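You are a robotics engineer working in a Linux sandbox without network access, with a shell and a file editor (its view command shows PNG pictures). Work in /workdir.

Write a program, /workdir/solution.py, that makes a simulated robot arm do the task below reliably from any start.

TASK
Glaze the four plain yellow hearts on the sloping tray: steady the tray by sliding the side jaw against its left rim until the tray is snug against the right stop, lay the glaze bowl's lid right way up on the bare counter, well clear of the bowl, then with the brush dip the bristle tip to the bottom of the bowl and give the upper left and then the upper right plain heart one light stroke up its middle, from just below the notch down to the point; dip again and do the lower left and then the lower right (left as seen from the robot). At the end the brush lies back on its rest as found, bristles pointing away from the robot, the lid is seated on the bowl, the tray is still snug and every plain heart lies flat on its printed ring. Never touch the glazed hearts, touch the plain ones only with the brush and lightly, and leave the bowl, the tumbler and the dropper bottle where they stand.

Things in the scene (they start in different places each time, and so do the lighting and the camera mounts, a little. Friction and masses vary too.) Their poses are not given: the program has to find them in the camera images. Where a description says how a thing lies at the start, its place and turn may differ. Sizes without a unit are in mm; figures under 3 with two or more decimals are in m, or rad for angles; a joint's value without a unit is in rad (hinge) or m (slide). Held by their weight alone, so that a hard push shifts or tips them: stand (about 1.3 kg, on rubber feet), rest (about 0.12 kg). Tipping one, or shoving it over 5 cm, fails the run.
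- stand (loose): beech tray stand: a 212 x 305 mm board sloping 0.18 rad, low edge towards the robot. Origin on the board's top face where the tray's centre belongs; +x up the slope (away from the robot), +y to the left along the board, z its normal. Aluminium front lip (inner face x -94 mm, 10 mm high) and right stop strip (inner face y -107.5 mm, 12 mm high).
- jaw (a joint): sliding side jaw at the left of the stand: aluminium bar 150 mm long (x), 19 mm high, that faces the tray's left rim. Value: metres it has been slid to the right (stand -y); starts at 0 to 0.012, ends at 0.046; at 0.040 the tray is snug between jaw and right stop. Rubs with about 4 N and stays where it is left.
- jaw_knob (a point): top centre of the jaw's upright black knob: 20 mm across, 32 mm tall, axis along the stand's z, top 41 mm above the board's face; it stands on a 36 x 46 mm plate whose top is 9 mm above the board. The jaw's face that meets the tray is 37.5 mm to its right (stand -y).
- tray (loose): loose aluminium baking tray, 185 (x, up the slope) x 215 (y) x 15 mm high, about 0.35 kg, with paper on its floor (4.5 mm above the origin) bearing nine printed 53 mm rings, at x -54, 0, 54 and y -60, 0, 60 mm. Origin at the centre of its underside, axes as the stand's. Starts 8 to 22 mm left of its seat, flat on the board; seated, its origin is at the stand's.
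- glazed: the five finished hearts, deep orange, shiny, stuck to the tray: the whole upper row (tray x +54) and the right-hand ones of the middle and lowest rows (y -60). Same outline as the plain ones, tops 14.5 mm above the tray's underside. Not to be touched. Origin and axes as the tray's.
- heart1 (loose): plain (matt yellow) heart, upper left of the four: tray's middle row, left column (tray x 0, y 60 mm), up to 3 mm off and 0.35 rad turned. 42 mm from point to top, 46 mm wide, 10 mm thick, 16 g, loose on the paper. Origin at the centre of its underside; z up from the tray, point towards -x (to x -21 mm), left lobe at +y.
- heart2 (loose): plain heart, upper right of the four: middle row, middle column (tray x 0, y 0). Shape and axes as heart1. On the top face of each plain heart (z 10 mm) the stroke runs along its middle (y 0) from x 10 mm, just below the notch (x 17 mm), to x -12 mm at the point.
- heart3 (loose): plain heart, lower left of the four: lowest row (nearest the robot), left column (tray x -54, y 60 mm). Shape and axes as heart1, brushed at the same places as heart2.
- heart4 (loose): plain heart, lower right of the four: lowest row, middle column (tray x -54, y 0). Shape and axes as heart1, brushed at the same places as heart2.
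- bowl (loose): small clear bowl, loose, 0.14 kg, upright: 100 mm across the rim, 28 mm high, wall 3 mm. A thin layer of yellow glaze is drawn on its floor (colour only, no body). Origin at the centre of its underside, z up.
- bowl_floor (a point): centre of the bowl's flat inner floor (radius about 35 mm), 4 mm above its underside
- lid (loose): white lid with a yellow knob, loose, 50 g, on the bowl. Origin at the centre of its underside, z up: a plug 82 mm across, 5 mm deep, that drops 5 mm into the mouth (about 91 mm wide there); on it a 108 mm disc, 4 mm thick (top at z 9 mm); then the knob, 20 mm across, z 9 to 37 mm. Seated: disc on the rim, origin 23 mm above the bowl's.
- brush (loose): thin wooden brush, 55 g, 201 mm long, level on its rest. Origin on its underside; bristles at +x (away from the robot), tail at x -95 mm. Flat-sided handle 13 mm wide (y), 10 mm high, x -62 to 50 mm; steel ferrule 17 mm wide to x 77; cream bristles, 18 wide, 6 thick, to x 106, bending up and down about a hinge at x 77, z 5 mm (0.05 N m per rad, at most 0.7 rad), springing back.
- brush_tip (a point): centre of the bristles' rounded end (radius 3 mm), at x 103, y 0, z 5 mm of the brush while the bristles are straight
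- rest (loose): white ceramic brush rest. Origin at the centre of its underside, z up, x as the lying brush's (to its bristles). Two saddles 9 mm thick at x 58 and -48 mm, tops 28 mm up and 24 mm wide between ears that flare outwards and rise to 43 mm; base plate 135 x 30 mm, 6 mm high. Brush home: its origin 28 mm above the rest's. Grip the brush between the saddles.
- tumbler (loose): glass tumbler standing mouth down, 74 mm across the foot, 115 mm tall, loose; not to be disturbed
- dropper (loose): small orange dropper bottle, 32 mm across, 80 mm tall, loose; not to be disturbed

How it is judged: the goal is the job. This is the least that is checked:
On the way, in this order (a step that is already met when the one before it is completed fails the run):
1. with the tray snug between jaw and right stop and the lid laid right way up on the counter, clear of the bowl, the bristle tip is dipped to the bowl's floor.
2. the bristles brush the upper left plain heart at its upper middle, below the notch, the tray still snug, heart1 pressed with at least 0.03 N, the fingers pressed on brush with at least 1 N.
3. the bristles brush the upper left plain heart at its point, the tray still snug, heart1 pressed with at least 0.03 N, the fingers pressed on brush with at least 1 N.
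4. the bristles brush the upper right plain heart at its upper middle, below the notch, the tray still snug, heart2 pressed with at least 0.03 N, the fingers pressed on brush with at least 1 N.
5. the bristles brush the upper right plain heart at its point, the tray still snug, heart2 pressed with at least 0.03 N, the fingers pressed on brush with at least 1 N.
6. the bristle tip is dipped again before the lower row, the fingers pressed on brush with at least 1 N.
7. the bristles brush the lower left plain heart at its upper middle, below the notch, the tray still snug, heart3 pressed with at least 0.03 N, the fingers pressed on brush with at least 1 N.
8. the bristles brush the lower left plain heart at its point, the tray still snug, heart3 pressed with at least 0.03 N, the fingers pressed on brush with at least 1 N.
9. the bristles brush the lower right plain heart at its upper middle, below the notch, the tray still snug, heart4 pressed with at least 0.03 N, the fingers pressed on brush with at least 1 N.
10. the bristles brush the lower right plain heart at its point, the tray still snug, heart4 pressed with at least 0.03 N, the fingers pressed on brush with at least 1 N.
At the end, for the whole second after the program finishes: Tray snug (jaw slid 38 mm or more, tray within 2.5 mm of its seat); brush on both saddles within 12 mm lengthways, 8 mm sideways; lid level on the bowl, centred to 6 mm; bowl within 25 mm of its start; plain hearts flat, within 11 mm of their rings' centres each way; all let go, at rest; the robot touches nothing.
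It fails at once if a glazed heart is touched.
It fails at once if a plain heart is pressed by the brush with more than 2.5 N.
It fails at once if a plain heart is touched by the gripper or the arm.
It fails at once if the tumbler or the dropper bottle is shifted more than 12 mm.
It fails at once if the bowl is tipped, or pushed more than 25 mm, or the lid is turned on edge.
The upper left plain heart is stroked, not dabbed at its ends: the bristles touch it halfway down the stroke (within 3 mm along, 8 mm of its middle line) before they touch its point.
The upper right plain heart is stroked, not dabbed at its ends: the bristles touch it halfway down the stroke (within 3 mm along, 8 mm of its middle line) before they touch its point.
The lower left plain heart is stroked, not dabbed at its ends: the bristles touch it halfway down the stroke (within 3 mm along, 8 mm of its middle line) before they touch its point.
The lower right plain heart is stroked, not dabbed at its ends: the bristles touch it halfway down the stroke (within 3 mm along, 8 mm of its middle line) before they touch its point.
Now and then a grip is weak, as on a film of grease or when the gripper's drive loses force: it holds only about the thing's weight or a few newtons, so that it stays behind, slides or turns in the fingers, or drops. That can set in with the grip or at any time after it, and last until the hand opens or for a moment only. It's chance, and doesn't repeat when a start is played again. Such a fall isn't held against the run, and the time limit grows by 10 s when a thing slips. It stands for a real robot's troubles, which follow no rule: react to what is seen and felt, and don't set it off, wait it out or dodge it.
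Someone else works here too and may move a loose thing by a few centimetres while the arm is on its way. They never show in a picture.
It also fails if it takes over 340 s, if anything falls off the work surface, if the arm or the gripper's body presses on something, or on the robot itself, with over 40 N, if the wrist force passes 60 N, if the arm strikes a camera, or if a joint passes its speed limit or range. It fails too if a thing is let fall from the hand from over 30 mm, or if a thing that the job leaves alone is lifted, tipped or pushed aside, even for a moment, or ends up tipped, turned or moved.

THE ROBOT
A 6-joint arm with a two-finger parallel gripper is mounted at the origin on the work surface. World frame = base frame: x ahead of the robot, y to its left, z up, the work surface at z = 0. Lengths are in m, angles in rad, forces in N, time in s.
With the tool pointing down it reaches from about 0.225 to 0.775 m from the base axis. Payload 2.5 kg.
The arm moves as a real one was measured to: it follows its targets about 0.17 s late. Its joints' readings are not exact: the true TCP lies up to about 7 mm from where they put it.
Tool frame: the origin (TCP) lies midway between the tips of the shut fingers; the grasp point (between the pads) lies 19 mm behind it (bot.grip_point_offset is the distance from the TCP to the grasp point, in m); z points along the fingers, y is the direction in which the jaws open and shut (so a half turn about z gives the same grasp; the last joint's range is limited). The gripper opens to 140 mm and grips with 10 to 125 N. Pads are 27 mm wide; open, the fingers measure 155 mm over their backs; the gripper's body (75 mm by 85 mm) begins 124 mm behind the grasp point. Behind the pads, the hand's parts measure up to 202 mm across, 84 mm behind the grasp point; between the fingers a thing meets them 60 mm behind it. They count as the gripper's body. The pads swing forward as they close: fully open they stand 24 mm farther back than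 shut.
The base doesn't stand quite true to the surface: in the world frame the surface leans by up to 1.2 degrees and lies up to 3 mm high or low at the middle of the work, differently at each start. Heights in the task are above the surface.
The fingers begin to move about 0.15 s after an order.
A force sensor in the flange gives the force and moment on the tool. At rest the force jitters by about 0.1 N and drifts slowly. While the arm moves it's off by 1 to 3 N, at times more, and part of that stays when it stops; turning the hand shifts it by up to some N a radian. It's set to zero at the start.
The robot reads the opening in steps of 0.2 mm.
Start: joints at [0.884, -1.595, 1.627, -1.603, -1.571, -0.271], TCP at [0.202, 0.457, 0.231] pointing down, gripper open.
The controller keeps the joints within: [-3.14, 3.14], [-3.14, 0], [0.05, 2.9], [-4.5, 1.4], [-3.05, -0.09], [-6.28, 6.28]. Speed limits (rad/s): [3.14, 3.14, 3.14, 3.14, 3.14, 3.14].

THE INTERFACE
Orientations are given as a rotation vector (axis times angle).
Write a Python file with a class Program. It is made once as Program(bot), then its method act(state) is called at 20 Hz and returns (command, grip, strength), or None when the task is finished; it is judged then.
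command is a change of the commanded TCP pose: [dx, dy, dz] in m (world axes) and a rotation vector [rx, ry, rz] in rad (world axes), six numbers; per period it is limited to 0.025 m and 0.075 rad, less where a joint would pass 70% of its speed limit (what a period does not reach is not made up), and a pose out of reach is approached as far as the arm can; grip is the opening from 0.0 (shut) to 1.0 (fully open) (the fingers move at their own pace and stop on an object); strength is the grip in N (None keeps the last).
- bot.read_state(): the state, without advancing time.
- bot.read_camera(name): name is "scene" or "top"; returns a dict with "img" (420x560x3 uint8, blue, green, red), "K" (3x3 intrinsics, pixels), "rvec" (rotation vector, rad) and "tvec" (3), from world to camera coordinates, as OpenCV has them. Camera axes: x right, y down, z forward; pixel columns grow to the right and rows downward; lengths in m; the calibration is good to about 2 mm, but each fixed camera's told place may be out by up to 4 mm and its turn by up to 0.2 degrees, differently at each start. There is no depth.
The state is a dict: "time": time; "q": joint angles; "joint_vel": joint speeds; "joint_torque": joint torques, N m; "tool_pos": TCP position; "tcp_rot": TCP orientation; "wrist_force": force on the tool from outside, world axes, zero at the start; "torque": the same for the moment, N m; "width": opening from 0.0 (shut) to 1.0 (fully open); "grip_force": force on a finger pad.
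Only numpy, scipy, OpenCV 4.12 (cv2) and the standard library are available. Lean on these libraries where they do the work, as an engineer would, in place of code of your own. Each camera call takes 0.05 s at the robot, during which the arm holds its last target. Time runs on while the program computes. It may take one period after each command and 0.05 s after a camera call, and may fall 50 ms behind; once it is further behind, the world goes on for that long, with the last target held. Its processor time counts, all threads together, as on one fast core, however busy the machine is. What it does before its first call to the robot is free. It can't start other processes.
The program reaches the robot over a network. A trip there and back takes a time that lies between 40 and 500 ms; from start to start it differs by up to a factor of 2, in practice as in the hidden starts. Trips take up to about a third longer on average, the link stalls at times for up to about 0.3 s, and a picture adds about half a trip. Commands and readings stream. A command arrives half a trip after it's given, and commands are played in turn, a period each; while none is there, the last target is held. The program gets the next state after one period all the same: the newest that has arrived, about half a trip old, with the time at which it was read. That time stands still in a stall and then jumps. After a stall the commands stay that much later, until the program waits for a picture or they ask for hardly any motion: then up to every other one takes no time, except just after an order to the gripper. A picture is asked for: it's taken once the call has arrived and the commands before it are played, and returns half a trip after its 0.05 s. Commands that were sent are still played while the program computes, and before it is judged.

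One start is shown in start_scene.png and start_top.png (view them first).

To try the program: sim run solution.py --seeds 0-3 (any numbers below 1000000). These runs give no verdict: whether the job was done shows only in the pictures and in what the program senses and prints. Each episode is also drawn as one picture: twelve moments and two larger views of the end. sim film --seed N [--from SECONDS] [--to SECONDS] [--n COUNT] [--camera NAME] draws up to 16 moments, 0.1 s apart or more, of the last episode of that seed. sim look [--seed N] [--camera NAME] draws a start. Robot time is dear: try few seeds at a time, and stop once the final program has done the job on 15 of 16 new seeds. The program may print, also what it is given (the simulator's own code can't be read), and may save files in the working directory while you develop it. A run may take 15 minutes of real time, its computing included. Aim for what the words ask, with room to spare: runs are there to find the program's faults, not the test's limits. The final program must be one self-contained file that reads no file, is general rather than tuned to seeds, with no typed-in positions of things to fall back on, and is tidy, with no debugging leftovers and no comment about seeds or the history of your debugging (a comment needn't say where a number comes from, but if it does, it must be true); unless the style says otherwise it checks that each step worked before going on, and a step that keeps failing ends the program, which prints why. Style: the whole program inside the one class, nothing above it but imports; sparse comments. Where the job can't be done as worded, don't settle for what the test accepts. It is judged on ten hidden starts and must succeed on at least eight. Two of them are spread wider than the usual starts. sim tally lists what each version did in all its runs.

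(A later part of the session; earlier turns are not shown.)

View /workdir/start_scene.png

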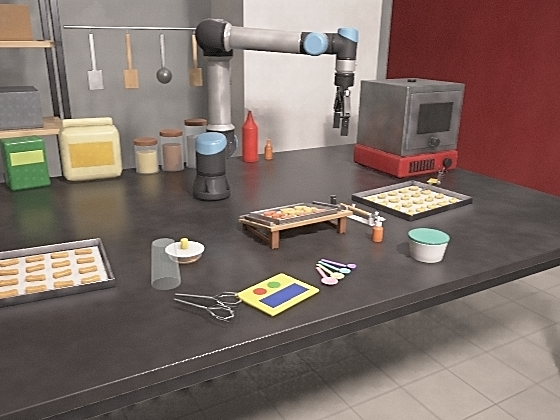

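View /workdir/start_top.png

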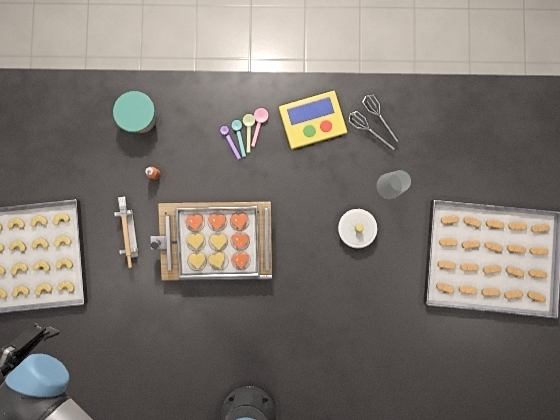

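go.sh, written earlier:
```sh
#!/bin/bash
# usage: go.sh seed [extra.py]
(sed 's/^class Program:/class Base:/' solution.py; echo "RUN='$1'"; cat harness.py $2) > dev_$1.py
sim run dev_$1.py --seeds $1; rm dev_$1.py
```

```bash
cd /workdir && sed -n 1,480p solution.py
```

```bash
cd /workdir && sed -n 480,940p solution.py
```

```bash
cd /workdir && ls; cat go.sh; cat harness.py; cat kin.py; cat fin_103.txt; sim tally
```

```text
from itertools import product

import cv2
import numpy as np
from scipy import ndimage, optimize
from scipy.spatial.transform import Rotation


class Program:
    """Clamps the tray, opens the bowl, glazes four hearts and tidies up.

    The hand leans towards the robot so that the top camera sees past it. The camera is tied to
    the arm by sighting the fingertips, the counter's plane by touching it. The job is a
    generator that yields one command per period.
    """

    class Failed(Exception):
        pass

    class Slipped(Failed):
        pass

    RATE = 20
    FULL_OPENING = 0.14
    WRIST = (0, 0, 0.33)
    WRIST_ROOM = 0.285
    WORKSPACE = (0.12, 0.80, -0.62, 0.62)
    CELL = 0.002

    SLOPE = 0.18
    STAND_HEIGHT = 0.055
    PLAIN = ((0, 0.060), (0, 0), (-0.054, 0.060), (-0.054, 0))
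    GLAZED = ((0.054, 0.060), (0.054, 0), (0.054, -0.060), (0, -0.060), (-0.054, -0.060))
    LID_SEAT = 0.023
    SADDLE = 0.028
    TIP = (0.103, 0, 0.005)
    BRUSH_TILT = 0.6
    BRUSH_PITCH = 0.65
    BRISTLE_DRAG = 0.03

    def __init__(self, bot):
        self.build_shapes()
        self.bot = bot
        self.state = bot.read_state()
        self.view = self.lens = self.told_eye = self.cells = self.clearance = None
        self.zero = self.contact = None
        self.positions, self.wrenches = [], []
        self.hand = self.home = self.measured()
        self.opening, self.strength = 0.0, 40.0
        self.held_width, self.needs_firm_grip = None, False
        self.correction, self.sightings = np.zeros(4), []
        self.level, self.lean, self.touches = np.zeros(3), np.eye(4), []
        self.other_wood = 0.0
        self.tray = self.stand = self.bowl = self.lid = self.rest = self.brush = None
        self.hearts = self.lid_place = None
        self.brush_grasp, self.grasp_tilt, self.brush_astray = None, self.BRUSH_TILT, False
        self.job = self.run()

    def act(self, state):
        if state["time"] > self.state["time"]:
            self.positions.append(state["tool_pos"])
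            self.wrenches.append(np.r_[state["wrist_force"], state["torque"]])
        self.state = state
        try:
            return next(self.job, None)
        except self.Failed as why:
            self.report(f"stopped, {why}")
            return None

    def report(self, news):
        print(f"{self.state['time']:4.0f} s: {news}")

    def run(self):
        yield from self.survey()
        yield from self.touch_knob()
        yield from self.clamp_tray()
        yield from self.open_bowl()
        for row in ((0, 1), (2, 3)):
            yield from self.with_brush(self.dip)
            for index in row:
                yield from self.with_brush(self.paint, index)
        yield from self.with_brush(self.return_brush)
        yield from self.shift_lid(onto_bowl=True)
        yield from self.final_check()

    # Geometry. Poses are 4x4 with x ahead and z up (for the hand: back along the fingers).

    @staticmethod
    def pose(x=0.0, y=0.0, z=0.0, yaw=0.0, pitch=0.0):
        cy, sy, cp, sp = np.cos(yaw), np.sin(yaw), np.cos(pitch), np.sin(pitch)
        return np.array([[cy * cp, -sy, cy * sp, x], [sy * cp, cy, sy * sp, y],
                         [-sp, 0, cp, z], [0, 0, 0, 1]])

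    @staticmethod
    def turned(rotvec):
        pose = np.eye(4)
        pose[:3, :3] = Rotation.from_rotvec(rotvec).as_matrix()
        return pose

    @staticmethod
    def apply(pose, points):
        return np.asarray(points) @ pose[:3, :3].T + pose[:3, 3]

    @staticmethod
    def heading(pose):
        return np.arctan2(-pose[0, 1], pose[1, 1])

    @staticmethod
    def apart(a, b):
        return np.linalg.norm(a[:2, 3] - b[:2, 3])

    @staticmethod
    def relative(frame, pose):
        return np.linalg.solve(frame, pose)

    def raised(self, pose, height):
        return self.pose(z=height) @ pose

    def counter(self, x, y):
        return self.level[0] + self.level[1] * x + self.level[2] * y

    def standing(self, x, y, height=0.0, yaw=0.0, pitch=0.0):
        return self.pose(x, y, self.counter(x, y) + height) @ self.lean @ self.pose(yaw=yaw, pitch=pitch)

    def add_touch(self, point, height=0.0):
        self.touches.append(point - (0, 0, height))
        x, y, z = np.transpose(self.touches)
        middle = np.mean(self.WORKSPACE[:2])
        near_level = 0.01 * np.array([[2, 2 * middle, 0], [0, 1, 0], [0, 0, 1]])
        rows = np.vstack([np.c_[np.ones_like(x), x, y], near_level])
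        self.level = np.linalg.lstsq(rows, np.r_[z, 0, 0, 0], rcond=None)[0]
        self.lean = self.turned((self.level[2], -self.level[1], 0))

    # Vision

    def look(self):
        yield from self.settle()
        self.develop(self.bot.read_camera("top"))

    def develop(self, shot):
        blue, green, red = cv2.split(shot["img"].astype(np.float32))
        tint = (red - blue) / 70
        wood = np.clip(np.minimum(tint, (red - green) / 30), 0, 1.2)
        self.view = {"tint": tint, "orange": (red - green) / 60, "wood": wood,
                     "handle": np.maximum(wood - self.other_wood, 0),
                     "light": (0.3 * red + 0.59 * green + 0.11 * blue) / 100}
        turn = Rotation.from_rotvec(np.ravel(shot["rvec"])).as_matrix()
        self.lens, self.told_eye = shot["K"] @ turn, -turn.T @ np.ravel(shot["tvec"])

    def eye(self):
        return self.told_eye + self.correction[:3]

    def project(self, points, correction):
        """Rows and columns of points, with the camera shifted by correction[:3] and yawed by [3]."""
        lens = self.lens @ self.pose(yaw=correction[3])[:3, :3]
        rays = (points - self.told_eye - correction[:3]) @ lens.T
        return np.array([rays[..., 1] / rays[..., 2], rays[..., 0] / rays[..., 2]])

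    def sample(self, feature, points):
        pixels = self.project(points, self.correction)
        return ndimage.map_coordinates(self.view[feature], pixels, order=1, mode="nearest")

    def ground(self, region, height):
        x, y = np.mgrid[region[0]:region[1]:self.CELL, region[2]:region[3]:self.CELL]
        return np.dstack([x, y, self.counter(x, y) + height])

    def in_front_of(self, pose, height):
        """The pose raised along the camera's line of sight, so that it keeps its background."""
        ray = self.eye() - pose[:3, 3]
        return self.pose(*ray * height / ray[2]) @ pose

    def facing_camera(self, pose):
        """The pose rolled about its x axis until the camera lies in its xz plane."""
        _, y, z = self.apply(np.linalg.inv(pose), self.eye())
        return pose @ self.turned((np.arctan2(-y, z), 0, 0))

    @staticmethod
    def edge(feature, corners, z, weight=1.0):
        """Points and outward normals of an anticlockwise line (mm); the feature is higher inside."""
        points, normals = [], []
        corners = np.asarray(corners, float)
        for start, side in zip(corners, np.diff(corners, axis=0)):
            length = np.linalg.norm(side)
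            count = max(1, round(length / 2.5))
            points += [[*(start + side * (i + 0.5) / count), z] for i in range(count)]
            normals += [[side[1] / length, -side[0] / length, 0]] * count
        return feature, np.array(points) / 1000, np.array(normals), weight

    def ring(self, feature, radius, z, weight=1.0):
        angles = np.linspace(0, 2 * np.pi, 33)
        return self.edge(feature, radius * np.c_[np.cos(angles), np.sin(angles)], z, weight)

    def end(self, feature, start, stop, half_width, z, weight=1.0):
        """Both sides of a bar from x = start, and its end at x = stop."""
        y = half_width * np.sign(stop - start)
        return self.edge(feature, [(start, -y), (stop, -y), (stop, y), (start, y)], z, weight)

    def build_shapes(self):
        angles = np.radians(np.linspace(-50, 134, 14))
        lobe = np.c_[8 + 13 * np.cos(angles), 10 + 13 * np.sin(angles)]
        heart = np.vstack([lobe, [-21, 0], lobe[::-1] * [1, -1]])
        board = [(-30, 180), (-106, 180), (-106, -125), (106, -125), (106, 180), (30, 180)]
        self.shapes = {
            "heart": [self.edge("tint", heart, 14.5)],
            "tray": [self.edge("orange", heart + 1000 * np.array(at), 14.5) for at in self.GLAZED],
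            "board": [self.edge("light", board, 0)],
            "lid": [self.ring("light", 54, 8, 2), self.ring("tint", 10, 28)],
            "bowl": [self.ring("tint", 37.5, 5, 2), self.ring("light", 51, 28)],
            "rest": [self.end("light", 0, 67.5, 15, 6), self.end("light", 0, -67.5, 15, 6)],
            "brush": [self.end("handle", -62, 50, 6.5, 6, 2), self.end("handle", -62, -95, 5, 6, 0.7),
                      self.end("light", 78, 106, 9.5, 6, 0.6)],
            "brush front": [self.end("handle", 28, 50, 6.5, 6), self.end("light", 78, 106, 9.5, 6)],
            "bristles": [self.end("tint", 90, 104, 9.5, 6, -3), self.edge("tint", [(50, -6), (50, 6)], 9)],
        }

    def contrast(self, shape, pose, gap=0.002):
        total = 0.0
        for feature, points, normals, weight in shape:
            sides = self.apply(pose, np.stack([points - gap * normals, points + gap * normals]))
            inner, outer = self.sample(feature, sides)
            total += weight * np.tanh(inner - outer).mean()
        return total / sum(abs(part[3]) for part in shape)

    def fit(self, shape, place, candidates, steps):
        """Refines the best candidate parameters of place(); returns them and the outline's contrast."""
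        steps = np.asarray(steps, float)
        best = np.array(max(candidates, key=lambda v: self.contrast(shape, place(*v), 0.0035))) / steps
        for gap in (0.0035, 0.002):
            options = {"initial_simplex": np.vstack([best, best + np.eye(len(best))]), "xatol": 0.05, "fatol": 1}
            found = optimize.minimize(lambda v: -self.contrast(shape, place(*v * steps), gap), best,
                                      method="Nelder-Mead", options=options)
            best = found.x
        return best * steps, -found.fun

    def offset(self, shape, expected, reach):
        """How far from the expected pose the shape is seen, horizontally, and its contrast."""
        span = np.arange(-reach, reach + 0.001, 0.002)
        return self.fit(shape, lambda x, y: self.pose(x, y) @ expected, product(span, span), (0.002, 0.002))

    def search(self, name, height, near=None, yaws=(0.0,), pitch=0.0):
        """Template search on the rectified picture, then a fit; returns the pose and its contrast."""
        shape = self.shapes[name]
        half = int(max(np.linalg.norm(part[1], axis=1).max() for part in shape) / self.CELL) + 5
        outward = np.array([-1, 1, -1, 1])
        region = self.WORKSPACE if near is None else np.repeat(near[:2, 3], 2) + 0.07 * outward
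        grid = self.ground(region + half * self.CELL * outward, height + shape[0][1][0, 2])
        maps = {feature: self.sample(feature, grid) for feature in {part[0] for part in shape}}
        maps = {feature: m / 2 if feature == "light" else np.clip(m, 0, 1.2) for feature, m in maps.items()}
        peaks = []
        for yaw in yaws:
            kernels = {feature: np.zeros((2 * half + 1,) * 2, np.float32) for feature in maps}
            for (feature, points, normals, weight), side in product(shape, (-1, 1)):
                spots = self.apply(self.pose(yaw=yaw), points + side * 0.0035 * normals)
                cells = np.rint(spots[:, :2] / self.CELL).astype(int) + half
                np.add.at(kernels[feature], tuple(cells.T), -side * weight / len(points))
            score = sum(cv2.matchTemplate(maps[feature], kernels[feature], cv2.TM_CCORR) for feature in maps)
            i, j = np.unravel_index(score.argmax(), score.shape)
            peaks.append((*grid[i + half, j + half, :2], yaw))
        free = 3 if len(yaws) > 1 else 2

        def place(x, y, yaw=0.0):
            return self.standing(x, y, height, yaw, pitch)
        found, quality = self.fit(shape, place, [peak[:free] for peak in peaks], (0.002, 0.002, 0.03)[:free])
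        return place(*found), quality

    def yaws_near(self, pose):
        return np.arange(-1, 1.01, 0.05) if pose is None else self.heading(pose) + np.arange(-0.4, 0.41, 0.05)

    def locate(self, name, height, near, least, turns=False, pitch=0.0):
        pose, quality = self.search(name, height, near, self.yaws_near(near) if turns else (0.0,), pitch)
        if quality < least:
            raise self.Failed(f"cannot see the {name}")
        return pose

    def find_tray(self):
        self.tray = self.locate("tray", self.STAND_HEIGHT, self.tray, 0.15, turns=True, pitch=-self.SLOPE)

    def on_tray(self, x, y, yaw):
        return self.tray @ self.pose(x, y, 0, yaw)

    def find_stand(self):
        self.find_tray()
        shifts = [(0, y, 0) for y in np.arange(-0.04, 0.006, 0.002)]
        found, quality = self.fit(self.shapes["board"], self.on_tray, shifts, (0.002, 0.002, 0.02))
        if quality < 0.2:
            raise self.Failed("cannot see the stand")
        self.stand = self.on_tray(*found)

    def tray_gap(self):
        return self.relative(self.stand, self.tray)[1, 3]

    def find_hearts(self):
        self.hearts, shifts = [], np.arange(-0.009, 0.01, 0.003)
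        for x, y in self.PLAIN:
            candidates = product(x + shifts, y + shifts, (-0.3, 0, 0.3))
            found, quality = self.fit(self.shapes["heart"], self.on_tray, candidates, (0.002, 0.002, 0.12))
            if quality < 0.15:
                raise self.Failed("a plain heart is not on its ring")
            self.hearts.append(found)

    def footprint(self, pose, xs, ys):
        corners = self.apply(pose, [(x, y, 0) for x in xs for y in ys])
        pixels = self.project(corners, self.correction)[::-1].T.astype(np.int32)
        return cv2.fillConvexPoly(np.zeros(self.view["wood"].shape, np.uint8), cv2.convexHull(pixels), 1) > 0

    def ignore_wood(self, mask):
        """Stores the wood-coloured things under the mask, so that they are not taken for the brush."""
        self.other_wood = np.where(mask, self.view["wood"], self.other_wood)
        self.view["handle"] = np.maximum(self.view["wood"] - self.other_wood, 0)

    def ignore_stand(self):
        self.ignore_wood(self.footprint(self.stand, (-0.115, 0.115), (-0.135, 0.19)))

    def find_bowl(self):
        self.bowl = self.locate("bowl", 0.0, self.bowl, 0.2)

    def find_rest(self):
        self.rest = self.locate("rest", 0.0, self.rest, 0.25, turns=True)

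    def find_brush(self):
        self.brush = self.locate("brush", self.SADDLE, self.brush, 0.1, turns=True)

    def find_lid(self):
        """Finds the lid on the bowl, on the counter, or propped on the bowl's rim after a fall."""
        lid, quality = self.search("lid", self.LID_SEAT)
        if quality < 0.25:
            raise self.Failed("cannot see the lid")
        if self.bowl is not None:
            bowl, quality = self.search("bowl", 0.0, self.bowl)
            if quality > 0.25:
                self.bowl = bowl
        gap = 0.0 if self.bowl is None else self.apart(lid, self.bowl)
        height, lean = np.select([gap < 0.009, gap < 0.05], [self.LID_SEAT, 0.028]), np.eye(4)
        if 0.05 <= gap < 0.1:
            angle = np.arctan2(0.029, gap)
            height = 0.054 * np.sin(angle) - 0.003
            lean = self.turned(np.cross((0, 0, angle / gap), (lid - self.bowl)[:3, 3]))
        expected = self.standing(*lid[:2, 3], height) @ lean
        shift, _ = self.offset(self.shapes["lid"], expected, 0.01)
        self.lid = self.pose(*shift) @ expected

    def map_bare_counter(self):
        self.cells = self.ground(self.WORKSPACE, 0.0)
        light = ndimage.gaussian_filter(self.sample("light", self.cells), 1.5)
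        usual = cv2.medianBlur(np.clip(light * 100, 0, 255).astype(np.uint8), 61) / 100
        taken = (light - usual > 0.22) | (usual - light > 0.45) | (self.sample("tint", self.cells) > 0.5)
        self.clearance = ndimage.distance_transform_edt(~ndimage.binary_opening(taken)) * self.CELL

    def bare_spot(self, wish, room, allowed=True):
        """The bare place nearest to the wish, on the robot's side of the stand and within easy reach."""
        x, y = self.cells[..., 0], self.cells[..., 1]
        local = self.apply(np.linalg.inv(self.stand), self.cells)
        beside = np.max([-0.106 - local[..., 0], local[..., 1] - 0.2, -0.125 - local[..., 1]], axis=0)
        cramped = np.maximum(0, room - np.minimum(self.clearance, beside))
        cost = np.hypot(x - wish[0], y - wish[1]) + 20 * cramped
        reachable = (np.hypot(x - 0.17, y) > self.WRIST_ROOM) & (x > 0.2) & (x < wish[0] + 0.06)
        cost[~(reachable & allowed)] = np.inf
        best = np.unravel_index(cost.argmin(), cost.shape)
        if cramped[best] > 0.02 or np.isinf(cost[best]):
            raise self.Failed("no bare counter within reach")
        return self.cells[best][:2]

    # Motion

    def measured(self):
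        flip = np.diag([1, -1, -1, 1])
        return self.pose(*self.state["tool_pos"]) @ self.turned(self.state["tcp_rot"]) @ flip

    def width(self):
        return self.state["width"] * self.FULL_OPENING

    @staticmethod
    def difference(start, goal):
        return np.r_[goal[:3, 3] - start[:3, 3], Rotation.from_matrix(goal[:3, :3] @ start[:3, :3].T).as_rotvec()]

    def step(self, target):
        command, self.hand = self.difference(self.hand, target), target
        periods = 1 + int(max(np.linalg.norm(command[:3]) / 0.024, np.linalg.norm(command[3:]) / 0.07))
        for _ in range(periods):
            yield command / periods, self.opening / self.FULL_OPENING, self.strength
        if self.held_width is not None and self.width() < self.held_width - 0.004:
            self.held_width, self.needs_firm_grip = None, False
            raise self.Slipped("it left the fingers")
        if self.needs_firm_grip and self.state["grip_force"] < 0.5 * self.strength:
            raise self.Slipped("the grip went weak")

    def wait(self, seconds):
        for _ in range(round(seconds * self.RATE)):
            yield from self.step(self.hand)

    def settle(self):
        """Waits for the arm to arrive, making up for any motion that the controller left out."""
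        goal = self.hand
        for _ in range(3):
            for _ in range(2 * self.RATE):
                error = np.abs(self.difference(self.measured(), goal))
                if error[:3].max() < 0.0004 and error[3:].max() < 0.003:
                    return
                yield from self.step(goal)
            if np.linalg.norm(self.state["wrist_force"]) > 15:
                yield from self.step(self.raised(self.measured(), 0.003))
                raise self.Slipped("the hand is blocked")
            self.hand = self.measured()
            yield from self.move(goal)
        raise self.Failed("the arm does not reach its target")

    def move(self, goal, swing=False):
        """Smooth move in a straight line, or with the wrist swinging round the base."""
        start, change = self.hand, self.difference(self.hand, goal)
        wrists = [complex(*self.apply(pose, self.WRIST)[:2]) for pose in (start, goal)]
        sweep = np.log(wrists[1] / wrists[0])
        length = np.linalg.norm(change[:3])
        seconds = max(length / 0.25, 2.0 * length ** 0.5, np.linalg.norm(change[3:]) / 0.7, abs(sweep) / 0.6)
        for share in 0.5 - 0.5 * np.cos(np.linspace(0, np.pi, int(seconds * self.RATE) + 2)[1:]):
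            target = self.turned(share * change[3:]) @ start
            target[:3, 3] = start[:3, 3] + share * change[:3]
            if swing:
                detour = wrists[0] * np.exp(share * sweep) - complex(*self.apply(target, self.WRIST)[:2])
                target[:2, 3] += detour.real, detour.imag
            yield from self.step(target)

    def rise(self, height):
        yield from self.move(self.raised(self.hand, max(0.0, height - self.hand[2, 3])))

    def travel(self, goal):
        if self.apart(self.hand, goal) > 0.1:
            height = 0.145 if self.held_width is None else 0.18
            yield from self.rise(height)
            yield from self.move(self.raised(goal, max(0.0, height - goal[2, 3])), swing=True)
        yield from self.move(goal)

    def hover(self, where, find):
        """Goes to where() and looks again, following the thing if it has been moved meanwhile."""
        for _ in range(4):
            yield from self.travel(where())
            yield from self.look()
            find()
            if self.apart(where(), self.hand) < 0.008:
                return
        raise self.Failed("a thing keeps moving")

    def tare(self):
        yield from self.settle()
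        yield from self.wait(0.5)
        self.zero = np.mean(self.wrenches[-8:], axis=0)

    def load(self):
        return (self.wrenches[-1] - self.zero)[:3]

    def creep(self, direction, distance, felt, lead):
        """Advances until felt(), never more than lead ahead of the last reading; True if it was felt."""
        direction = np.asarray(direction) / np.linalg.norm(direction)
        start, origin = self.hand, self.state["tool_pos"]
        sent, got, deadline = 0.0, 0.0, self.state["time"] + 2 + distance / lead
        while not felt():
            if got > distance - 0.0004 or self.state["time"] > deadline:
                return False
            sent += np.clip(min(got + lead, distance) - sent, 0, lead / 8)
            yield from self.step(self.pose(*direction * sent) @ start)
            got = (self.state["tool_pos"] - origin) @ direction
        self.contact = self.pose(*direction * got) @ start
        yield from self.step(self.contact)
        return True

    def lower(self, distance, lead=0.0012):
        yield from self.tare()
        return (yield from self.creep((0, 0, -1), distance, lambda: self.load()[2] > 3, lead))

    def grip(self, strength, least, most):
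        self.opening, self.strength = 0.0, strength
        for _ in range(int(2.5 * self.RATE)):
            if self.state["grip_force"] > 0.7 * strength:
                break
            yield from self.step(self.hand)
        yield from self.wait(0.4)
        if not least < self.width() < most or self.state["grip_force"] < 0.5 * strength:
            yield from self.release()
            raise self.Slipped("the fingers got no firm hold")
        self.held_width = self.width()
```

```text

    def release(self):
        self.held_width, self.needs_firm_grip = None, False
        self.opening = 0.042
        for _ in range(3 * self.RATE):
            if self.width() > self.opening - 0.004:
                break
            yield from self.step(self.hand)
        yield from self.move(self.raised(self.hand, 0.045))

    # Calibration

    def survey(self):
        yield from self.look()
        self.find_stand()
        self.ignore_stand()
        self.find_brush()
        self.ignore_wood(~self.footprint(self.brush, (-0.11, 0.11), (-0.03, 0.03)))
        self.find_lid()
        self.map_bare_counter()
        yield from self.touch_counter(self.bare_spot(self.apply(self.brush, (-0.07, -0.07, 0)), 0.06))
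        yield from self.sight_fingers(lambda: self.tray @ self.pose(0.01, 0.04, 0, 0, -0.35), self.find_tray)

    def touch_counter(self, spot):
        yield from self.travel(self.standing(*spot, 0.028, pitch=-0.5))
        if not (yield from self.lower(0.048)):
            raise self.Failed("did not feel the counter")
        self.add_touch(self.apply(self.contact, (-0.0135, 0, 0)))
        yield from self.move(self.raised(self.hand, 0.02))

    def sight_fingers(self, backdrop, find):
        """Shows the shut fingertips to the camera before a bright thing and corrects the camera's pose."""
        for _ in range(3):
            yield from self.travel(self.facing_camera(self.in_front_of(backdrop(), 0.075)))
            yield from self.look()
            tip, eye = self.apply(self.hand, (0.0135, 0, 0)), self.eye()
            rays = self.apply(self.hand, list(product((-0.0135, 0.0135), (-0.0075, 0.0075), (0, 0.04)))) - eye
            shadow = eye + rays * (tip[2] - eye[2]) / rays[:, 2:] - tip
            hull = cv2.convexHull(1000 * shadow[:, :2].astype(np.float32))[:, 0]
            feature, points, normals, weight = self.edge("light", np.vstack([hull, hull[:1]]), 0, -1)
            front = np.linalg.norm(points, axis=1) < 0.022
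            shift, quality = self.offset([(feature, points[front], normals[front], weight)], self.pose(*tip), 0.016)
            if quality > 0.45:
                break
            find()
        else:
            raise self.Failed("cannot see the fingertips")
        self.sightings.append((tip, self.project(tip + (*shift, 0), self.correction)))

        def misfit(correction):
            errors = [(self.project(point, correction) - pixel) / 0.2 for point, pixel in self.sightings]
            return np.concatenate(errors + [correction / (0.008, 0.008, 0.007, 0.007)])
        self.correction = optimize.least_squares(misfit, self.correction).x

    # The tray

    def beside_knob(self, y, z):
        return self.stand @ self.pose(0.002, y, z, 0, -0.25)

    def touch_knob(self):
        for _ in range(3):
            yield from self.hover(lambda: self.beside_knob(0.19, 0.085), self.find_stand)
            stand = self.stand
            yield from self.move(stand @ self.pose(0, 0.179, 0.057))
            felt = yield from self.lower(0.03, lead=0.001)
            yield from self.move(self.beside_knob(0.19, 0.085))
            yield from self.look()
            self.find_stand()
            if felt and self.apart(stand, self.stand) < 0.005:
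                excess = self.relative(stand, self.contact)[2, 3] - 0.041
                board = self.apply(stand, (0, 0.179, 0)) + (0, 0, excess / np.cos(self.SLOPE))
                self.add_touch(board, self.STAND_HEIGHT)
                self.find_stand()
                return
        raise self.Failed("did not feel the jaw's knob")

    def clamp_tray(self):
        snug = 0.1625
        for _ in range(3):
            yield from self.move(self.beside_knob(0.21, 0.06))
            yield from self.move(self.beside_knob(0.21, 0.029))
            # Pushing slightly downwards keeps the stand's feet loaded.
            push = self.difference(self.beside_knob(0.21, 0.029), self.beside_knob(snug + 0.003, 0.024))[:3]
            yield from self.tare()
            if (yield from self.creep(push, np.linalg.norm(push), lambda: self.load() @ push < -0.7, 0.008)):
                raise self.Failed("the jaw is blocked")
            yield from self.creep(push, 0.0055, self.push_stiffens(), 0.001)
            yield from self.move(self.pose(*0.008 * self.stand[:3, 1]) @ self.hand)
            yield from self.move(self.raised(self.hand, 0.06))
            yield from self.look()
            self.find_stand()
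            if self.tray_gap() < 0.0018:
                return
            snug -= 0.001
        raise self.Failed("the tray does not come snug")

    def push_stiffens(self):
        sliding = np.mean(self.wrenches[-3:], axis=0)[3:] @ self.stand[:3, 0]
        return lambda: self.wrenches[-1][3:] @ self.stand[:3, 0] > sliding + 0.3

    # The lid

    def lid_grasp(self):
        return self.pose(yaw=self.heading(self.stand)) @ self.pose(0.003, 0, 0.0195, 0, -0.45)

    def choose_lid_place(self):
        in_stand = np.linalg.inv(self.stand)
        clear_path = self.apply(in_stand, self.cells)[..., 1] < max(-0.21, (in_stand @ self.lid)[1, 3])
        clear_of_bowl = np.linalg.norm(self.cells[..., :2] - self.lid[:2, 3], axis=2) > 0.18
        self.lid_place = self.bare_spot(self.lid[:2, 3] - (0.18, 0), 0.09, clear_path & clear_of_bowl)

    def open_bowl(self):
        self.find_lid()
        self.choose_lid_place()
        yield from self.touch_counter(self.lid_place)
        yield from self.look()
        self.find_lid()
        yield from self.sight_fingers(
            lambda: self.lid @ self.pose(-0.005, 0.022, 0, self.heading(self.stand), -0.55), self.find_lid)
        self.find_stand()
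        self.ignore_stand()
        self.find_lid()
        yield from self.shift_lid(onto_bowl=False)

    def shift_lid(self, onto_bowl):
        for _ in range(4):
            try:
                yield from self.take_lid()
                yield from self.put_lid(onto_bowl)
                yield from self.move(self.raised(self.hand, 0.03) @ self.pose(x=-0.03))
            except self.Slipped as why:
                self.report(f"trouble with the lid, {why}")
                yield from self.release()
                yield from self.move(self.raised(self.carrying_lid(self.lid_place), 0.06) @ self.pose(x=-0.04))
            yield from self.look()
            self.find_lid()
            gap = self.apart(self.lid, self.bowl)
            if gap < 0.004 if onto_bowl else gap > 0.15:
                return
        raise self.Failed("the lid does not get to its place")

    def take_lid(self):
        self.opening = 0.05
        yield from self.hover(lambda: self.lid @ self.pose(z=0.05) @ self.lid_grasp(), self.find_lid)
        if self.bowl is None:
            self.bowl = self.standing(*self.lid[:2, 3])
            if np.linalg.norm(self.lid_place - self.bowl[:2, 3]) < 0.17:
                self.choose_lid_place()
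        grasp = self.lid @ self.lid_grasp()
        if 0.009 < self.apart(self.lid, self.bowl) < 0.11:
            yield from self.move(self.lid @ self.pose(z=0.025) @ self.lid_grasp())
            yield from self.move(self.raised(grasp, 0.01))
            if (yield from self.lower(0.01)):
                yield from self.move(self.raised(self.hand, 0.004))
        else:
            yield from self.move(grasp)
            yield from self.settle()
        yield from self.grip(20, 0.014, 0.026)
        yield from self.move(self.carrying_lid(self.lid[:2, 3]))

    def carrying_lid(self, spot):
        return self.standing(*spot, self.LID_SEAT + 0.028) @ self.lid_grasp()

    def put_lid(self, onto_bowl):
        spot, height = self.lid_place, 0.0
        if onto_bowl:
            yield from self.move(self.carrying_lid(self.bowl[:2, 3] - 0.13 * self.hand[:2, 0]))
            yield from self.look()
            self.find_bowl()
            shift, _ = self.offset(self.shapes["lid"], self.hand @ np.linalg.inv(self.lid_grasp()), 0.01)
            spot, height = self.bowl[:2, 3] - shift, self.LID_SEAT
        yield from self.move(self.carrying_lid(spot))
        yield from self.move(self.standing(*spot, height + 0.021) @ self.lid_grasp())
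        if not (yield from self.lower(0.032, lead=0.0014)):
            raise self.Slipped("it did not touch down")
        yield from self.release()

    # The brush

    def with_brush(self, action, *arguments):
        """Runs the action with a firm, known grasp; after a slip, regrips from the rest and repeats it."""
        for _ in range(7):
            try:
                if self.held_width is not None and not self.needs_firm_grip:
                    yield from self.inspect_grasp()
                    yield from self.lay_brush()
                if self.held_width is None:
                    if self.brush_astray:
                        yield from self.retrieve_brush()
                    yield from self.take_brush()
                yield from action(*arguments)
                return
            except self.Slipped as why:
                self.report(f"trouble with the brush, {why}")
                self.needs_firm_grip, self.brush_astray = False, True
                self.held_width, held_width = None, self.held_width
                yield from self.rise(0.18)
                self.held_width = held_width if self.width() > 0.005 else None
        raise self.Failed("the brush keeps slipping")

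    def grasp_at(self, x, tilt, depth):
        return self.pose(x, 0, 0.005, 0, -tilt) @ self.pose(z=-depth)

    def usual_grasp(self):
        return self.grasp_at(0.012, self.grasp_tilt, 0.016)

    def choose_grasp_tilt(self):
        """Leans the hand less where its wrist would come too near the arm's own shoulder."""
        for tilt in np.arange(self.BRUSH_TILT, 0.25, -0.1):
            self.grasp_tilt = tilt
            wrist = self.apply(self.brush @ self.usual_grasp(), self.WRIST)
            if np.hypot(*wrist[:2]) > self.WRIST_ROOM:
                return

    def showing_bristles(self, backdrop, height, pitch):
        pitch += self.grasp_tilt - self.BRUSH_TILT
        return self.holding_tip_at(self.in_front_of(backdrop, height) @ self.pose(pitch=pitch))

    def holding_tip_at(self, pose):
        return pose @ self.pose(*-np.array(self.TIP)) @ self.brush_grasp

    def held_brush(self):
        return self.hand @ np.linalg.inv(self.brush_grasp)

    def check_grasp(self, shape):
        """Returns the small offset at which the held brush is seen; a larger one means it has slipped."""
        shift, quality = self.offset(self.shapes[shape], self.held_brush(), 0.006)
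        if quality < 0.12 or np.linalg.norm(shift) > 0.0065:
            raise self.Slipped("it has moved in the fingers")
        return shift

    def take_brush(self):
        self.choose_grasp_tilt()
        self.opening, self.brush_grasp = 0.042, self.usual_grasp()
        yield from self.hover(lambda: self.brush @ self.pose(-0.04, 0.015, 0.06) @ self.brush_grasp, self.find_brush)
        self.find_stand()
        self.find_hearts()
        if self.rest is None:
            self.rest = self.raised(self.brush, -self.SADDLE)
        yield from self.move(self.raised(self.brush, 0.03) @ self.brush_grasp)
        yield from self.move(self.brush @ self.brush_grasp)
        yield from self.settle()
        yield from self.grip(50, 0.006, 0.017)
        self.needs_firm_grip = True
        yield from self.move(self.raised(self.hand, 0.02))
        if self.held_width < 0.0094:
            yield from self.tip_brush_flat()
            raise self.Slipped("it lay on its narrow side")
        yield from self.move(self.in_front_of(self.brush, 0.07) @ self.brush_grasp)
        yield from self.look()
        self.check_grasp("brush front")

    def tip_brush_flat(self):
        """Lets go of the brush at a slant just over the saddles, the hand leaning away from the base."""
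        slant = self.turned((-0.8 * np.sign(self.rest[1, 3]), 0, 0))
        hand = self.rest @ self.pose(z=self.SADDLE + 0.014) @ slant @ self.pose(z=-0.005) @ self.brush_grasp
        yield from self.move(self.raised(hand, 0.03))
        yield from self.move(hand)
        yield from self.settle()
        self.held_width, self.needs_firm_grip, self.opening = None, False, 0.026
        yield from self.wait(1.0)
        yield from self.move(self.hand @ self.pose(z=0.05))

    def lay_brush(self):
        def over_rest(height):
            # A brush that has turned too far in the fingers is laid down by its lower end.
            tilt = np.arctan2(self.brush_grasp[2, 0], self.brush_grasp[0, 0])
            pitch = tilt - np.clip(tilt, -0.8, self.grasp_tilt + 0.25)
            lift = self.SADDLE + height + 0.1 * abs(np.sin(pitch))
            return self.rest @ self.pose(0, 0, lift, 0, pitch) @ self.brush_grasp

        def lookout():
            hand = self.rest @ self.pose(0, 0.015, self.SADDLE + 0.075) @ self.usual_grasp()
            ends = self.apply(hand @ np.linalg.inv(self.brush_grasp), [(-0.095, 0, 0), self.TIP])
            return self.raised(hand, max(0.0, self.rest[2, 3] + 0.08 - ends[:, 2].min()))

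        yield from self.hover(lookout, self.find_rest)
        aim = np.eye(4)
        if self.needs_firm_grip:
            yield from self.move(self.in_front_of(self.raised(self.rest, self.SADDLE), 0.05) @ self.brush_grasp)
            yield from self.look()
            aim = self.pose(*-self.check_grasp("brush front"))
        else:
            yield from self.move(over_rest(0.07))
        self.needs_firm_grip = False
        yield from self.move(aim @ over_rest(0.03))
        yield from self.move(aim @ over_rest(0.015))
        if not (yield from self.lower(self.hand[2, 3] - self.rest[2, 3], lead=0.0014)):
            raise self.Slipped("it did not touch down")
        yield from self.release()
        yield from self.move(self.rest @ self.pose(-0.04, 0.015, self.SADDLE + 0.06) @ self.usual_grasp())
        yield from self.look()
        self.brush, quality = self.search("brush", self.SADDLE, self.rest, self.yaws_near(self.rest))
        self.brush_astray = quality < 0.1 or not self.is_on_rest()

    def is_on_rest(self, lengthways=0.022, sideways=0.012):
        local = self.relative(self.rest, self.brush)
        saddles = self.apply(local, [(0.058, 0, 0), (-0.048, 0, 0)])
        return abs(local[0, 3]) < lengthways and np.abs(saddles[:, 1]).max() < sideways and local[0, 0] > 0

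    def return_brush(self):
        yield from self.lay_brush()
        if self.brush_astray or not self.is_on_rest(0.007, 0.006):
            raise self.Slipped("it does not lie true on its rest")

    def inspect_grasp(self):
        """Shows the brush's side to the camera, over bare counter, and measures how it sits in the fingers."""
        spot = self.bare_spot(self.rest[:2, 3] - (0.13, 0.08), 0.08)
        shown = self.in_front_of(self.standing(*spot), 0.16) @ self.turned((-0.55, 0, 0))
        yield from self.travel(shown @ self.pose(-0.05) @ self.brush_grasp)
        yield from self.look()

        def axis(slide, drop, pitch):
            return self.hand @ self.pose(0, 0, 0.012, 0, pitch) @ self.pose(slide, 0, drop)

        def outline(*where):
            return self.facing_camera(axis(*where)) @ self.pose(z=-0.006)

        slides = np.arange(-0.04, 0.041, 0.008) - self.brush_grasp[0, 3]
        candidates = product(slides, np.arange(-0.02, 0.025, 0.005), np.arange(-1.5, 1.4, 0.08))
        found, quality = self.fit(self.shapes["brush"], outline, candidates, (0.004, 0.003, 0.05))
        if quality < 0.15:
            raise self.Slipped("it cannot be seen in the fingers")
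        self.brush_grasp = self.relative(axis(*found) @ self.pose(z=-0.005), self.hand)

    def retrieve_brush(self):
        """Brings a brush that may have fallen back to its rest."""
        self.opening = 0.042
        yield from self.travel(self.home)
        yield from self.look()
        self.brush, quality = self.search("brush", self.SADDLE, None, np.arange(-np.pi, np.pi, 0.06))
        if quality < 0.12:
            raise self.Failed("cannot see the fallen brush")
        self.brush_astray = not self.is_on_rest()
        if self.brush_astray:
            yield from self.pick_fallen_brush()
            yield from self.inspect_grasp()
            yield from self.lay_brush()
        if self.brush_astray:
            raise self.Slipped("it did not stay on its rest")

    def pick_fallen_brush(self):
        def outside(thing, half_length, half_width, point):
            x, y, _ = np.abs(self.apply(np.linalg.inv(thing), point))
            return np.hypot(max(0, x - half_length), max(0, y - half_width))

        def room(point):
            dishes = [outside(dish, 0, 0, point) - 0.054 for dish in (self.bowl, self.lid)]
            return min(outside(board, 0.106, 0.153, point), *dishes)

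        board = self.stand @ self.pose(y=0.0275)
        on_stand = outside(board, 0.106, 0.153, self.brush[:3, 3]) == 0
        height = self.STAND_HEIGHT - 0.01 if on_stand else 0.0
        brush, _ = self.search("brush", height, self.brush, self.yaws_near(self.brush))
        holds = [x for x in (0.012, -0.005, 0.03, -0.022, -0.074) if room(self.apply(brush, (x, 0, 0))) > 0.026]
        if not holds:
            raise self.Failed("the brush lies where the fingers would touch the tray or the bowl")
        self.opening, self.brush_grasp = 0.042, self.grasp_at(holds[0], 0.0, 0.004)
        grasp = brush @ self.brush_grasp
        from_rest = outside(self.rest, 0.068, 0.015, grasp[:3, 3])
        start, stop = 0.045 if from_rest < 0.04 else 0.008, 0.008 if from_rest == 0 else -0.008
        yield from self.travel(self.raised(grasp, 0.07))
        yield from self.move(self.raised(grasp, start))
        if (yield from self.lower(start - stop, lead=0.0015)):
            yield from self.move(self.raised(self.hand, 0.0015))
        yield from self.grip(60, 0.005, 0.02)
        yield from self.rise(0.18)

    # Glazing

    def over(self, surface, height):
        return self.holding_tip_at(surface @ self.pose(0, 0, 0.003 + height, 0, self.BRUSH_PITCH))

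    def draw(self, ahead, length):
        """Draws the brush back, nudging it ahead before and after; returns the drag felt at both turns.

        The sensor's drift is as large as the bristles' load, but their friction flips at a turn.
        """
        yield from self.settle()
        first = len(self.wrenches)
        for distance in (0.002, -length, 0.002):
            count = max(10, round(abs(distance) / 0.012 * self.RATE))
            for _ in range(count):
                yield from self.step(self.pose(*ahead * distance / count) @ self.hand)
        yield from self.wait(0.6)
        yield from self.settle()
        advance = np.diff(np.array(self.positions[first - 1:]) @ ahead)
        torque = np.array(self.wrenches[first:])[:, 3:] @ self.hand[:3, 1]
        back, forth = np.flatnonzero(advance < -6e-5), np.flatnonzero(advance > 6e-5)
        if len(back) < 3:
            return np.zeros(2)
        turns = (forth[forth < back[0]][-6:], back[:6]), (forth[forth > back[-1]][:6], back[-6:])
        return np.array([np.median(torque[a]) - np.median(torque[b]) if len(a) else 0.0 for a, b in turns])

    def brush_along(self, surface, ahead, length):
        """One light stroke from the surface's origin; goes deeper only if it was not felt throughout."""
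        yield from self.move(self.over(surface, 0.003))
        if (yield from self.draw(ahead, 0.003)).min() > self.BRISTLE_DRAG:
            raise self.Slipped("the bristles hang too low")
        for depth in (0.004, 0.0065):
            yield from self.move(self.over(surface, -depth))
            drag = yield from self.draw(ahead, length)
            yield from self.move(self.raised(self.hand, 0.02))
            if drag.max() > 10 * self.BRISTLE_DRAG:
                raise self.Slipped("it bears down too hard")
            if drag.min() > self.BRISTLE_DRAG:
                return drag.min()
            self.report("the bristles were not felt all along the stroke")
            yield from self.move(self.over(surface, 0.01))
        raise self.Slipped("the bristles do not bear on the surface")

    def pass_in_front_of_stand(self):
        """Carries the brush across from the rest without taking it over the hearts."""
        front = self.apply(self.stand, [(-0.106, 0.18, 0), (-0.106, -0.125, 0)])[:, 0].min()
        for y in (self.hand[1, 3], self.bowl[1, 3]):
            pose = self.pose(max(0.3, front - 0.13), y, 0.15, pitch=self.grasp_tilt - 0.15)
            yield from self.move(pose @ self.brush_grasp)

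    def dip(self):
        def floor():
            return self.bowl @ self.pose(0.006, 0, 0.004, self.heading(self.stand))

        if self.relative(self.stand, self.hand)[1, 3] > 0.15:
            yield from self.pass_in_front_of_stand()
        yield from self.hover(lambda: self.showing_bristles(floor(), 0.06, 0.45), self.find_bowl)
        surface = self.pose(*-self.check_grasp("bristles")) @ floor()
        yield from self.move(self.over(surface, 0.03))
        drag = yield from self.brush_along(surface, surface[:3, 0], 0.005)
        self.report(f"dipped, drag {drag:.3f} N m")
        yield from self.move(self.over(surface, 0.045))

    def paint(self, index):
        x, y, turn = self.hearts[index]

        def start():
            # The stroke follows the heart's own middle line while the brush stays square to the tray.
            return self.on_tray(x, y, turn) @ self.pose(0.008, 0, 0.0145, -turn)

        yield from self.hover(lambda: self.showing_bristles(start(), 0.03, self.BRUSH_PITCH), self.find_tray)
        surface = self.pose(*-self.check_grasp("bristles")) @ start()
        drag = yield from self.brush_along(surface, self.on_tray(x, y, turn)[:3, 0], 0.0275)
        self.report(f"heart {index + 1} stroked, drag {drag:.3f} N m")

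    def final_check(self):
        yield from self.look()
        self.find_stand()
        self.find_hearts()
        self.find_brush()
        heart_offset = np.abs(np.array(self.hearts)[:, :2] - self.PLAIN).max()
        if not self.is_on_rest(0.01, 0.008):
            raise self.Failed("the brush is no longer on its rest")
        if self.tray_gap() > 0.0025:
            raise self.Failed("the tray is no longer snug")
        if heart_offset > 0.011:
            raise self.Failed("a plain heart has left its ring")
        offsets = {"tray": self.tray_gap(), "hearts": heart_offset, "lid": self.apart(self.lid, self.bowl),
                   "brush": self.apart(self.brush, self.rest)}
        self.report("done; mm off place: " + ", ".join(f"{name} {1000 * v:.1f}" for name, v in offsets.items()))
```

```text
core.py
data
dev.py
drop.tmpl
drop_10.py
drop_12.py
drop_14.py
drop_2.py
drop_4.py
drop_8.py
drop_9.py
exp1.py
fin_100.txt
fin_101.txt
fin_102.txt
fin_103.txt
full.py
g.py
go.sh
harness.py
kin.py
looks
m.png
m2.png
out_0.txt
out_1.txt
out_10.txt
out_11.txt
out_12.txt
out_13.txt
out_14.txt
out_15.txt
out_2.txt
out_4.txt
out_5.txt
out_6.txt
out_7.txt
out_8.txt
out_9.txt
pics
probe.py
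show.py
side.tmpl
solution.py
start_scene.png
start_top.png
t1.py
t2.py
t3.py
t4.py
t5.py
t6.py
t7.py
util.py
v1.py
#!/bin/bash
# usage: go.sh seed [extra.py]
(sed 's/^class Program:/class Base:/' solution.py; echo "RUN='$1'"; cat harness.py $2) > dev_$1.py
sim run dev_$1.py --seeds $1; rm dev_$1.py

import pickle, os, time, traceback
class Program(Base):
    def __init__(self, bot):
        self.log=[]; self.pics=[]; self.tag=''; np.set_printoptions(precision=1,suppress=True,linewidth=200)
        super().__init__(bot)
        for n in 'survey touch_counter sight_fingers touch_knob pass_in_front_of_stand clamp_tray take_lid put_lid take_brush lay_brush inspect_grasp retrieve_brush pick_fallen_brush dip paint draw lower'.split():
            setattr(self,n,self.wrap(n,getattr(self,n)))
        self.file='/workdir/data/run_%s.pkl'%RUN
    def P(self,*a): print('%5.1f'%self.state['time'],*a)
    def wrap(self,n,f):
        def g(*a,**k):
            old,self.tag=self.tag,n; i0=len(self.log); h0=self.hand
            try: r=yield from f(*a,**k)
            finally: self.tag=old
            if n=='lower': self.P(old,'lowered %.1f'%((h0[2,3]-self.hand[2,3])*1e3),r)
            if n=='draw':
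                gf=np.array([l['grip_force'] for l in self.log[i0+14:]])
                if a[1]<.004: self.gf=np.median(gf); self.air=r
                else: self.P(old,'air',self.air*1e3,'drag',r*1e3,'pad mN',np.array([x.mean()-self.gf for x in np.array_split(gf,4)])*1e3)
            if n=='sight_fingers': self.P('corr',self.correction*1e3,'level',self.level*1e3)
            if n=='clamp_tray': self.P('gap %.1f'%(self.tray_gap()*1e3),'stand moved',(self.stand[:2,3]-self.s0[:2,3])*1e3)
            if n=='inspect_grasp': self.P('grasp',self.brush_grasp[:3,3]*1e3,'tilt %.2f'%np.arctan2(self.brush_grasp[2,0],self.brush_grasp[0,0]))
            return r
        return g
    def push_stiffens(self):
        self.s0=self.stand; return super().push_stiffens()
    def develop(self,shot):
        super().develop(shot); self.pics.append(dict(top=shot,hand=self.hand,tag=self.tag,t=self.state['time'],level=self.level,corr=self.correction,fits=[]))
    def fit(self,shape,place,c,s):
        v,q=super().fit(shape,place,c,s); n=[k for k,x in self.shapes.items() if x is shape]; n=n[0] if n else 'fingers'
        self.pics[-1]['fits'].append((n,shape,place(*v),q,v)); return v,q
    def locate(self,name,height,near,*a,**k):
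        r=super().locate(name,height,near,*a,**k)
        if near is not None and self.apart(r,near)>.012 and not(name=='tray' and self.tag=='clamp_tray' and self.apart(r,near)<.025): self.P('MOVED',name,(r-near)[:2,3]*1e3,self.tag)
        return r
    def find_lid(self):
        old=self.lid; super().find_lid()
        if old is not None and self.apart(old,self.lid)>.012 and self.tag!='': self.P('LID MOVED',(self.lid-old)[:3,3]*1e3,self.tag)
    def check_grasp(self,shape):
        try: return super().check_grasp(shape)
        finally: f=self.pics[-1]['fits'][-1]; self.P('check',shape,f[4]*1e3,'q%.2f'%f[3])
    def find_hearts(self):
        super().find_hearts(); self.P('hearts',((np.array(self.hearts)-np.c_[self.PLAIN,[0]*4])*[1e3,1e3,57.3]).ravel())
    def final_check(self):
        self.P('lid off %.1f'%(self.apart(self.lid,self.bowl)*1e3),'brush',self.relative(self.rest,self.brush)[:2,3]*1e3)
        yield from super().final_check()
        qs={}
        for p in self.pics:
            for f in p['fits']: qs.setdefault(f[0],[]).append(f[3])
        self.P('gap %.1f'%(self.tray_gap()*1e3),{k:round(float(min(v)),2) for k,v in qs.items()})
    def act(self,s):
        self.log.append(dict(s,hand=self.hand,tag=self.tag))
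        try: c=super().act(s)
        except Exception: print(traceback.format_exc()); c=None
        c=self.meddle(c)
        if c is None or len(self.log)%300==0: pickle.dump((self.log,self.pics),open(self.file,'wb'))
        return c
    def meddle(self,c): return c
from util import *
from scipy.optimize import least_squares
from scipy.spatial.transform import Rotation as Rot
import solution, itertools
D=[.1625,0,0,.1333,.0997,.0996];A=[0,-.425,-.3922,0,0,0];AL=[np.pi/2,0,0,np.pi/2,-np.pi/2,0]
def frames(q):
    T=np.diag([-1.,-1,1,1]); F=[T]
    for t,d,a,al in zip(q,D,A,AL):
        c,s,ca,sa=np.cos(t),np.sin(t),np.cos(al),np.sin(al)
        T=T@np.array([[c,-s*ca,s*sa,a*c],[s,c*ca,-c*sa,a*s],[0,sa,ca,d],[0,0,0,1]]); F.append(T)
    return F
s0=load(0)['state']; T0=np.eye(4); T0[:3,:3]=Rot.from_rotvec(s0['tcp_rot']).as_matrix()*[1,-1,-1]; T0[:3,3]=s0['tool_pos']
TOOL=np.linalg.inv(frames(s0['q'])[6])@T0
def clear(q):
    F=frames(q); o=[f[:3,3] for f in F]; n=F[1][:3,2]
    seg=lambda a,b:np.linspace(a,b,14)
    base=[(seg(np.zeros(3),o[1]+[0,0,.02]),.065),(seg(o[1],o[1]+.16*n),.06),(seg(o[1]+.138*n,o[2]+.138*n),.05)]
    wr=[(seg(o[3]-.02*n,o[4]),.04),(seg(o[4],o[5]),.04),(seg(o[5]-.02*F[5][:3,2],o[6]+.1*F[5][:3,2]),.042)]
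    return min(np.linalg.norm(a[:,None]-b[None],axis=2).min()-r-t for a,r in base for b,t in wr)
def ik(H,q0):
    r=least_squares(lambda q:(frames(q)[6]@TOOL-H)[:3].ravel(),q0); return r.x,r.cost
if __name__=='__main__':
    print(TOOL.round(3))
    for s in (0,1,3,5,7,9,11,12,13,14,15):
        log,_=pickle.load(open('data/run_%d.pkl'%s,'rb')); c=[(round(clear(l['q']),3),l['tag'],round(l['q'][2],2)) for l in log[::12]]; print(s,min(c))
    P=solution.Program.__new__(solution.Program); q0=np.array([0,-1.8,2.4,-2.6,-1.7,0])
    H=P.pose(.424,.26,.07,.02)@P.turned((1,0,0))@P.usual_grasp(); q,_=ik(H,q0); print('crash',clear(q),q.round(2))
    for x,y,yaw in itertools.product((.33,.37,.42),(.21,.25,.3),(0,.3,.5)):
        r=[]
        for off in((0,0,0),(-.04,.015,.06),(-.01,.03,.06)):
            q,c=ik(P.pose(x,y,.028,yaw)@P.pose(*off)@P.usual_grasp(),q0); r+=['%.0f(%.2f)%s'%(clear(q)*1e3,q[2],'!' if c>1e-8 else '')]
        print(x,y,yaw,r)
    for x in(.28,.3,.32): q,c=ik(P.pose(x,0,.15,0,.45)@P.usual_grasp(),q0); print('lane',x,clear(q),q[2])
    for x,y in((.24,-.23),(.3,-.2),(.34,-.17),(.2,-.25),(.41,0),(.3,.2),(.258,.224)): q,c=ik(P.pose(x,y,.01,0,-.5),q0); print('touch',x,y,clear(q),q[2],c)
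seed 103: ran (181.21 s, 4.95 s of it while the program computed)
  peaks (forces smoothed over 0.04 s; joint_speed as a share of its limit): {'wrist_N': 46.12, 'joint_speed': 0.38}
  printed:
     106 s: trouble with the brush, the hand is blocked
     119 s: trouble with the brush, the hand is blocked
     131 s: trouble with the brush, the hand is blocked
     143 s: trouble with the brush, the hand is blocked
     155 s: trouble with the brush, the hand is blocked
     167 s: trouble with the brush, the hand is blocked
     179 s: trouble with the brush, the hand is blocked
     180 s: stopped, the brush keeps slipping
seed 103 drawn, picture: /workdir/pics/film_50_103.png
1 run
versions 1-21: 35 runs
version 22, dev_8.py: 1 runs, on seeds 8; peak wrist force 20 N, highest fall 13 mm, largest shift of a thing to be left alone 1 mm
version 23, dev_9.py: 1 runs, on seeds 9; peak wrist force 22 N, highest fall 12 mm, largest shift of a thing to be left alone 1 mm
version 24, dev_10.py: 1 runs, on seeds 10; peak wrist force 23 N, highest fall 8 mm, largest shift of a thing to be left alone 0 mm
version 25, dev_12.py: 1 runs, on seeds 12; peak wrist force 22 N, highest fall 99 mm, largest shift of a thing to be left alone 0 mm
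version 26, dev_9.py: 1 runs, on seeds 9; peak wrist force 58 N, highest fall 17 mm, largest shift of a thing to be left alone 0 mm
version 27, dev_2.py: 1 runs, on seeds 2; peak wrist force 24 N, highest fall 0 mm, largest shift of a thing to be left alone 0 mm
version 28, dev_9.py: 1 runs, on seeds 9; peak wrist force 23 N, highest fall 12 mm, largest shift of a thing to be left alone 0 mm
version 29, dev_2.py: 1 runs, on seeds 2; peak wrist force 29 N, highest fall 0 mm, largest shift of a thing to be left alone 0 mm
version 30, dev_2.py: 1 runs, on seeds 2; peak wrist force 32 N, highest fall 1 mm, largest shift of a thing to be left alone 0 mm
version 31, dev_14.py: 1 runs, on seeds 14; peak wrist force 26 N, highest fall 0 mm, largest shift of a thing to be left alone 0 mm
version 32, dev_2.py: 1 runs, on seeds 2; peak wrist force 24 N, highest fall 2 mm, largest shift of a thing to be left alone 0 mm
version 33, solution.py as it stands: 4 runs, on seeds 100-103; peak wrist force 46 N, highest fall 0 mm, largest shift of a thing to be left alone 0 mm
```

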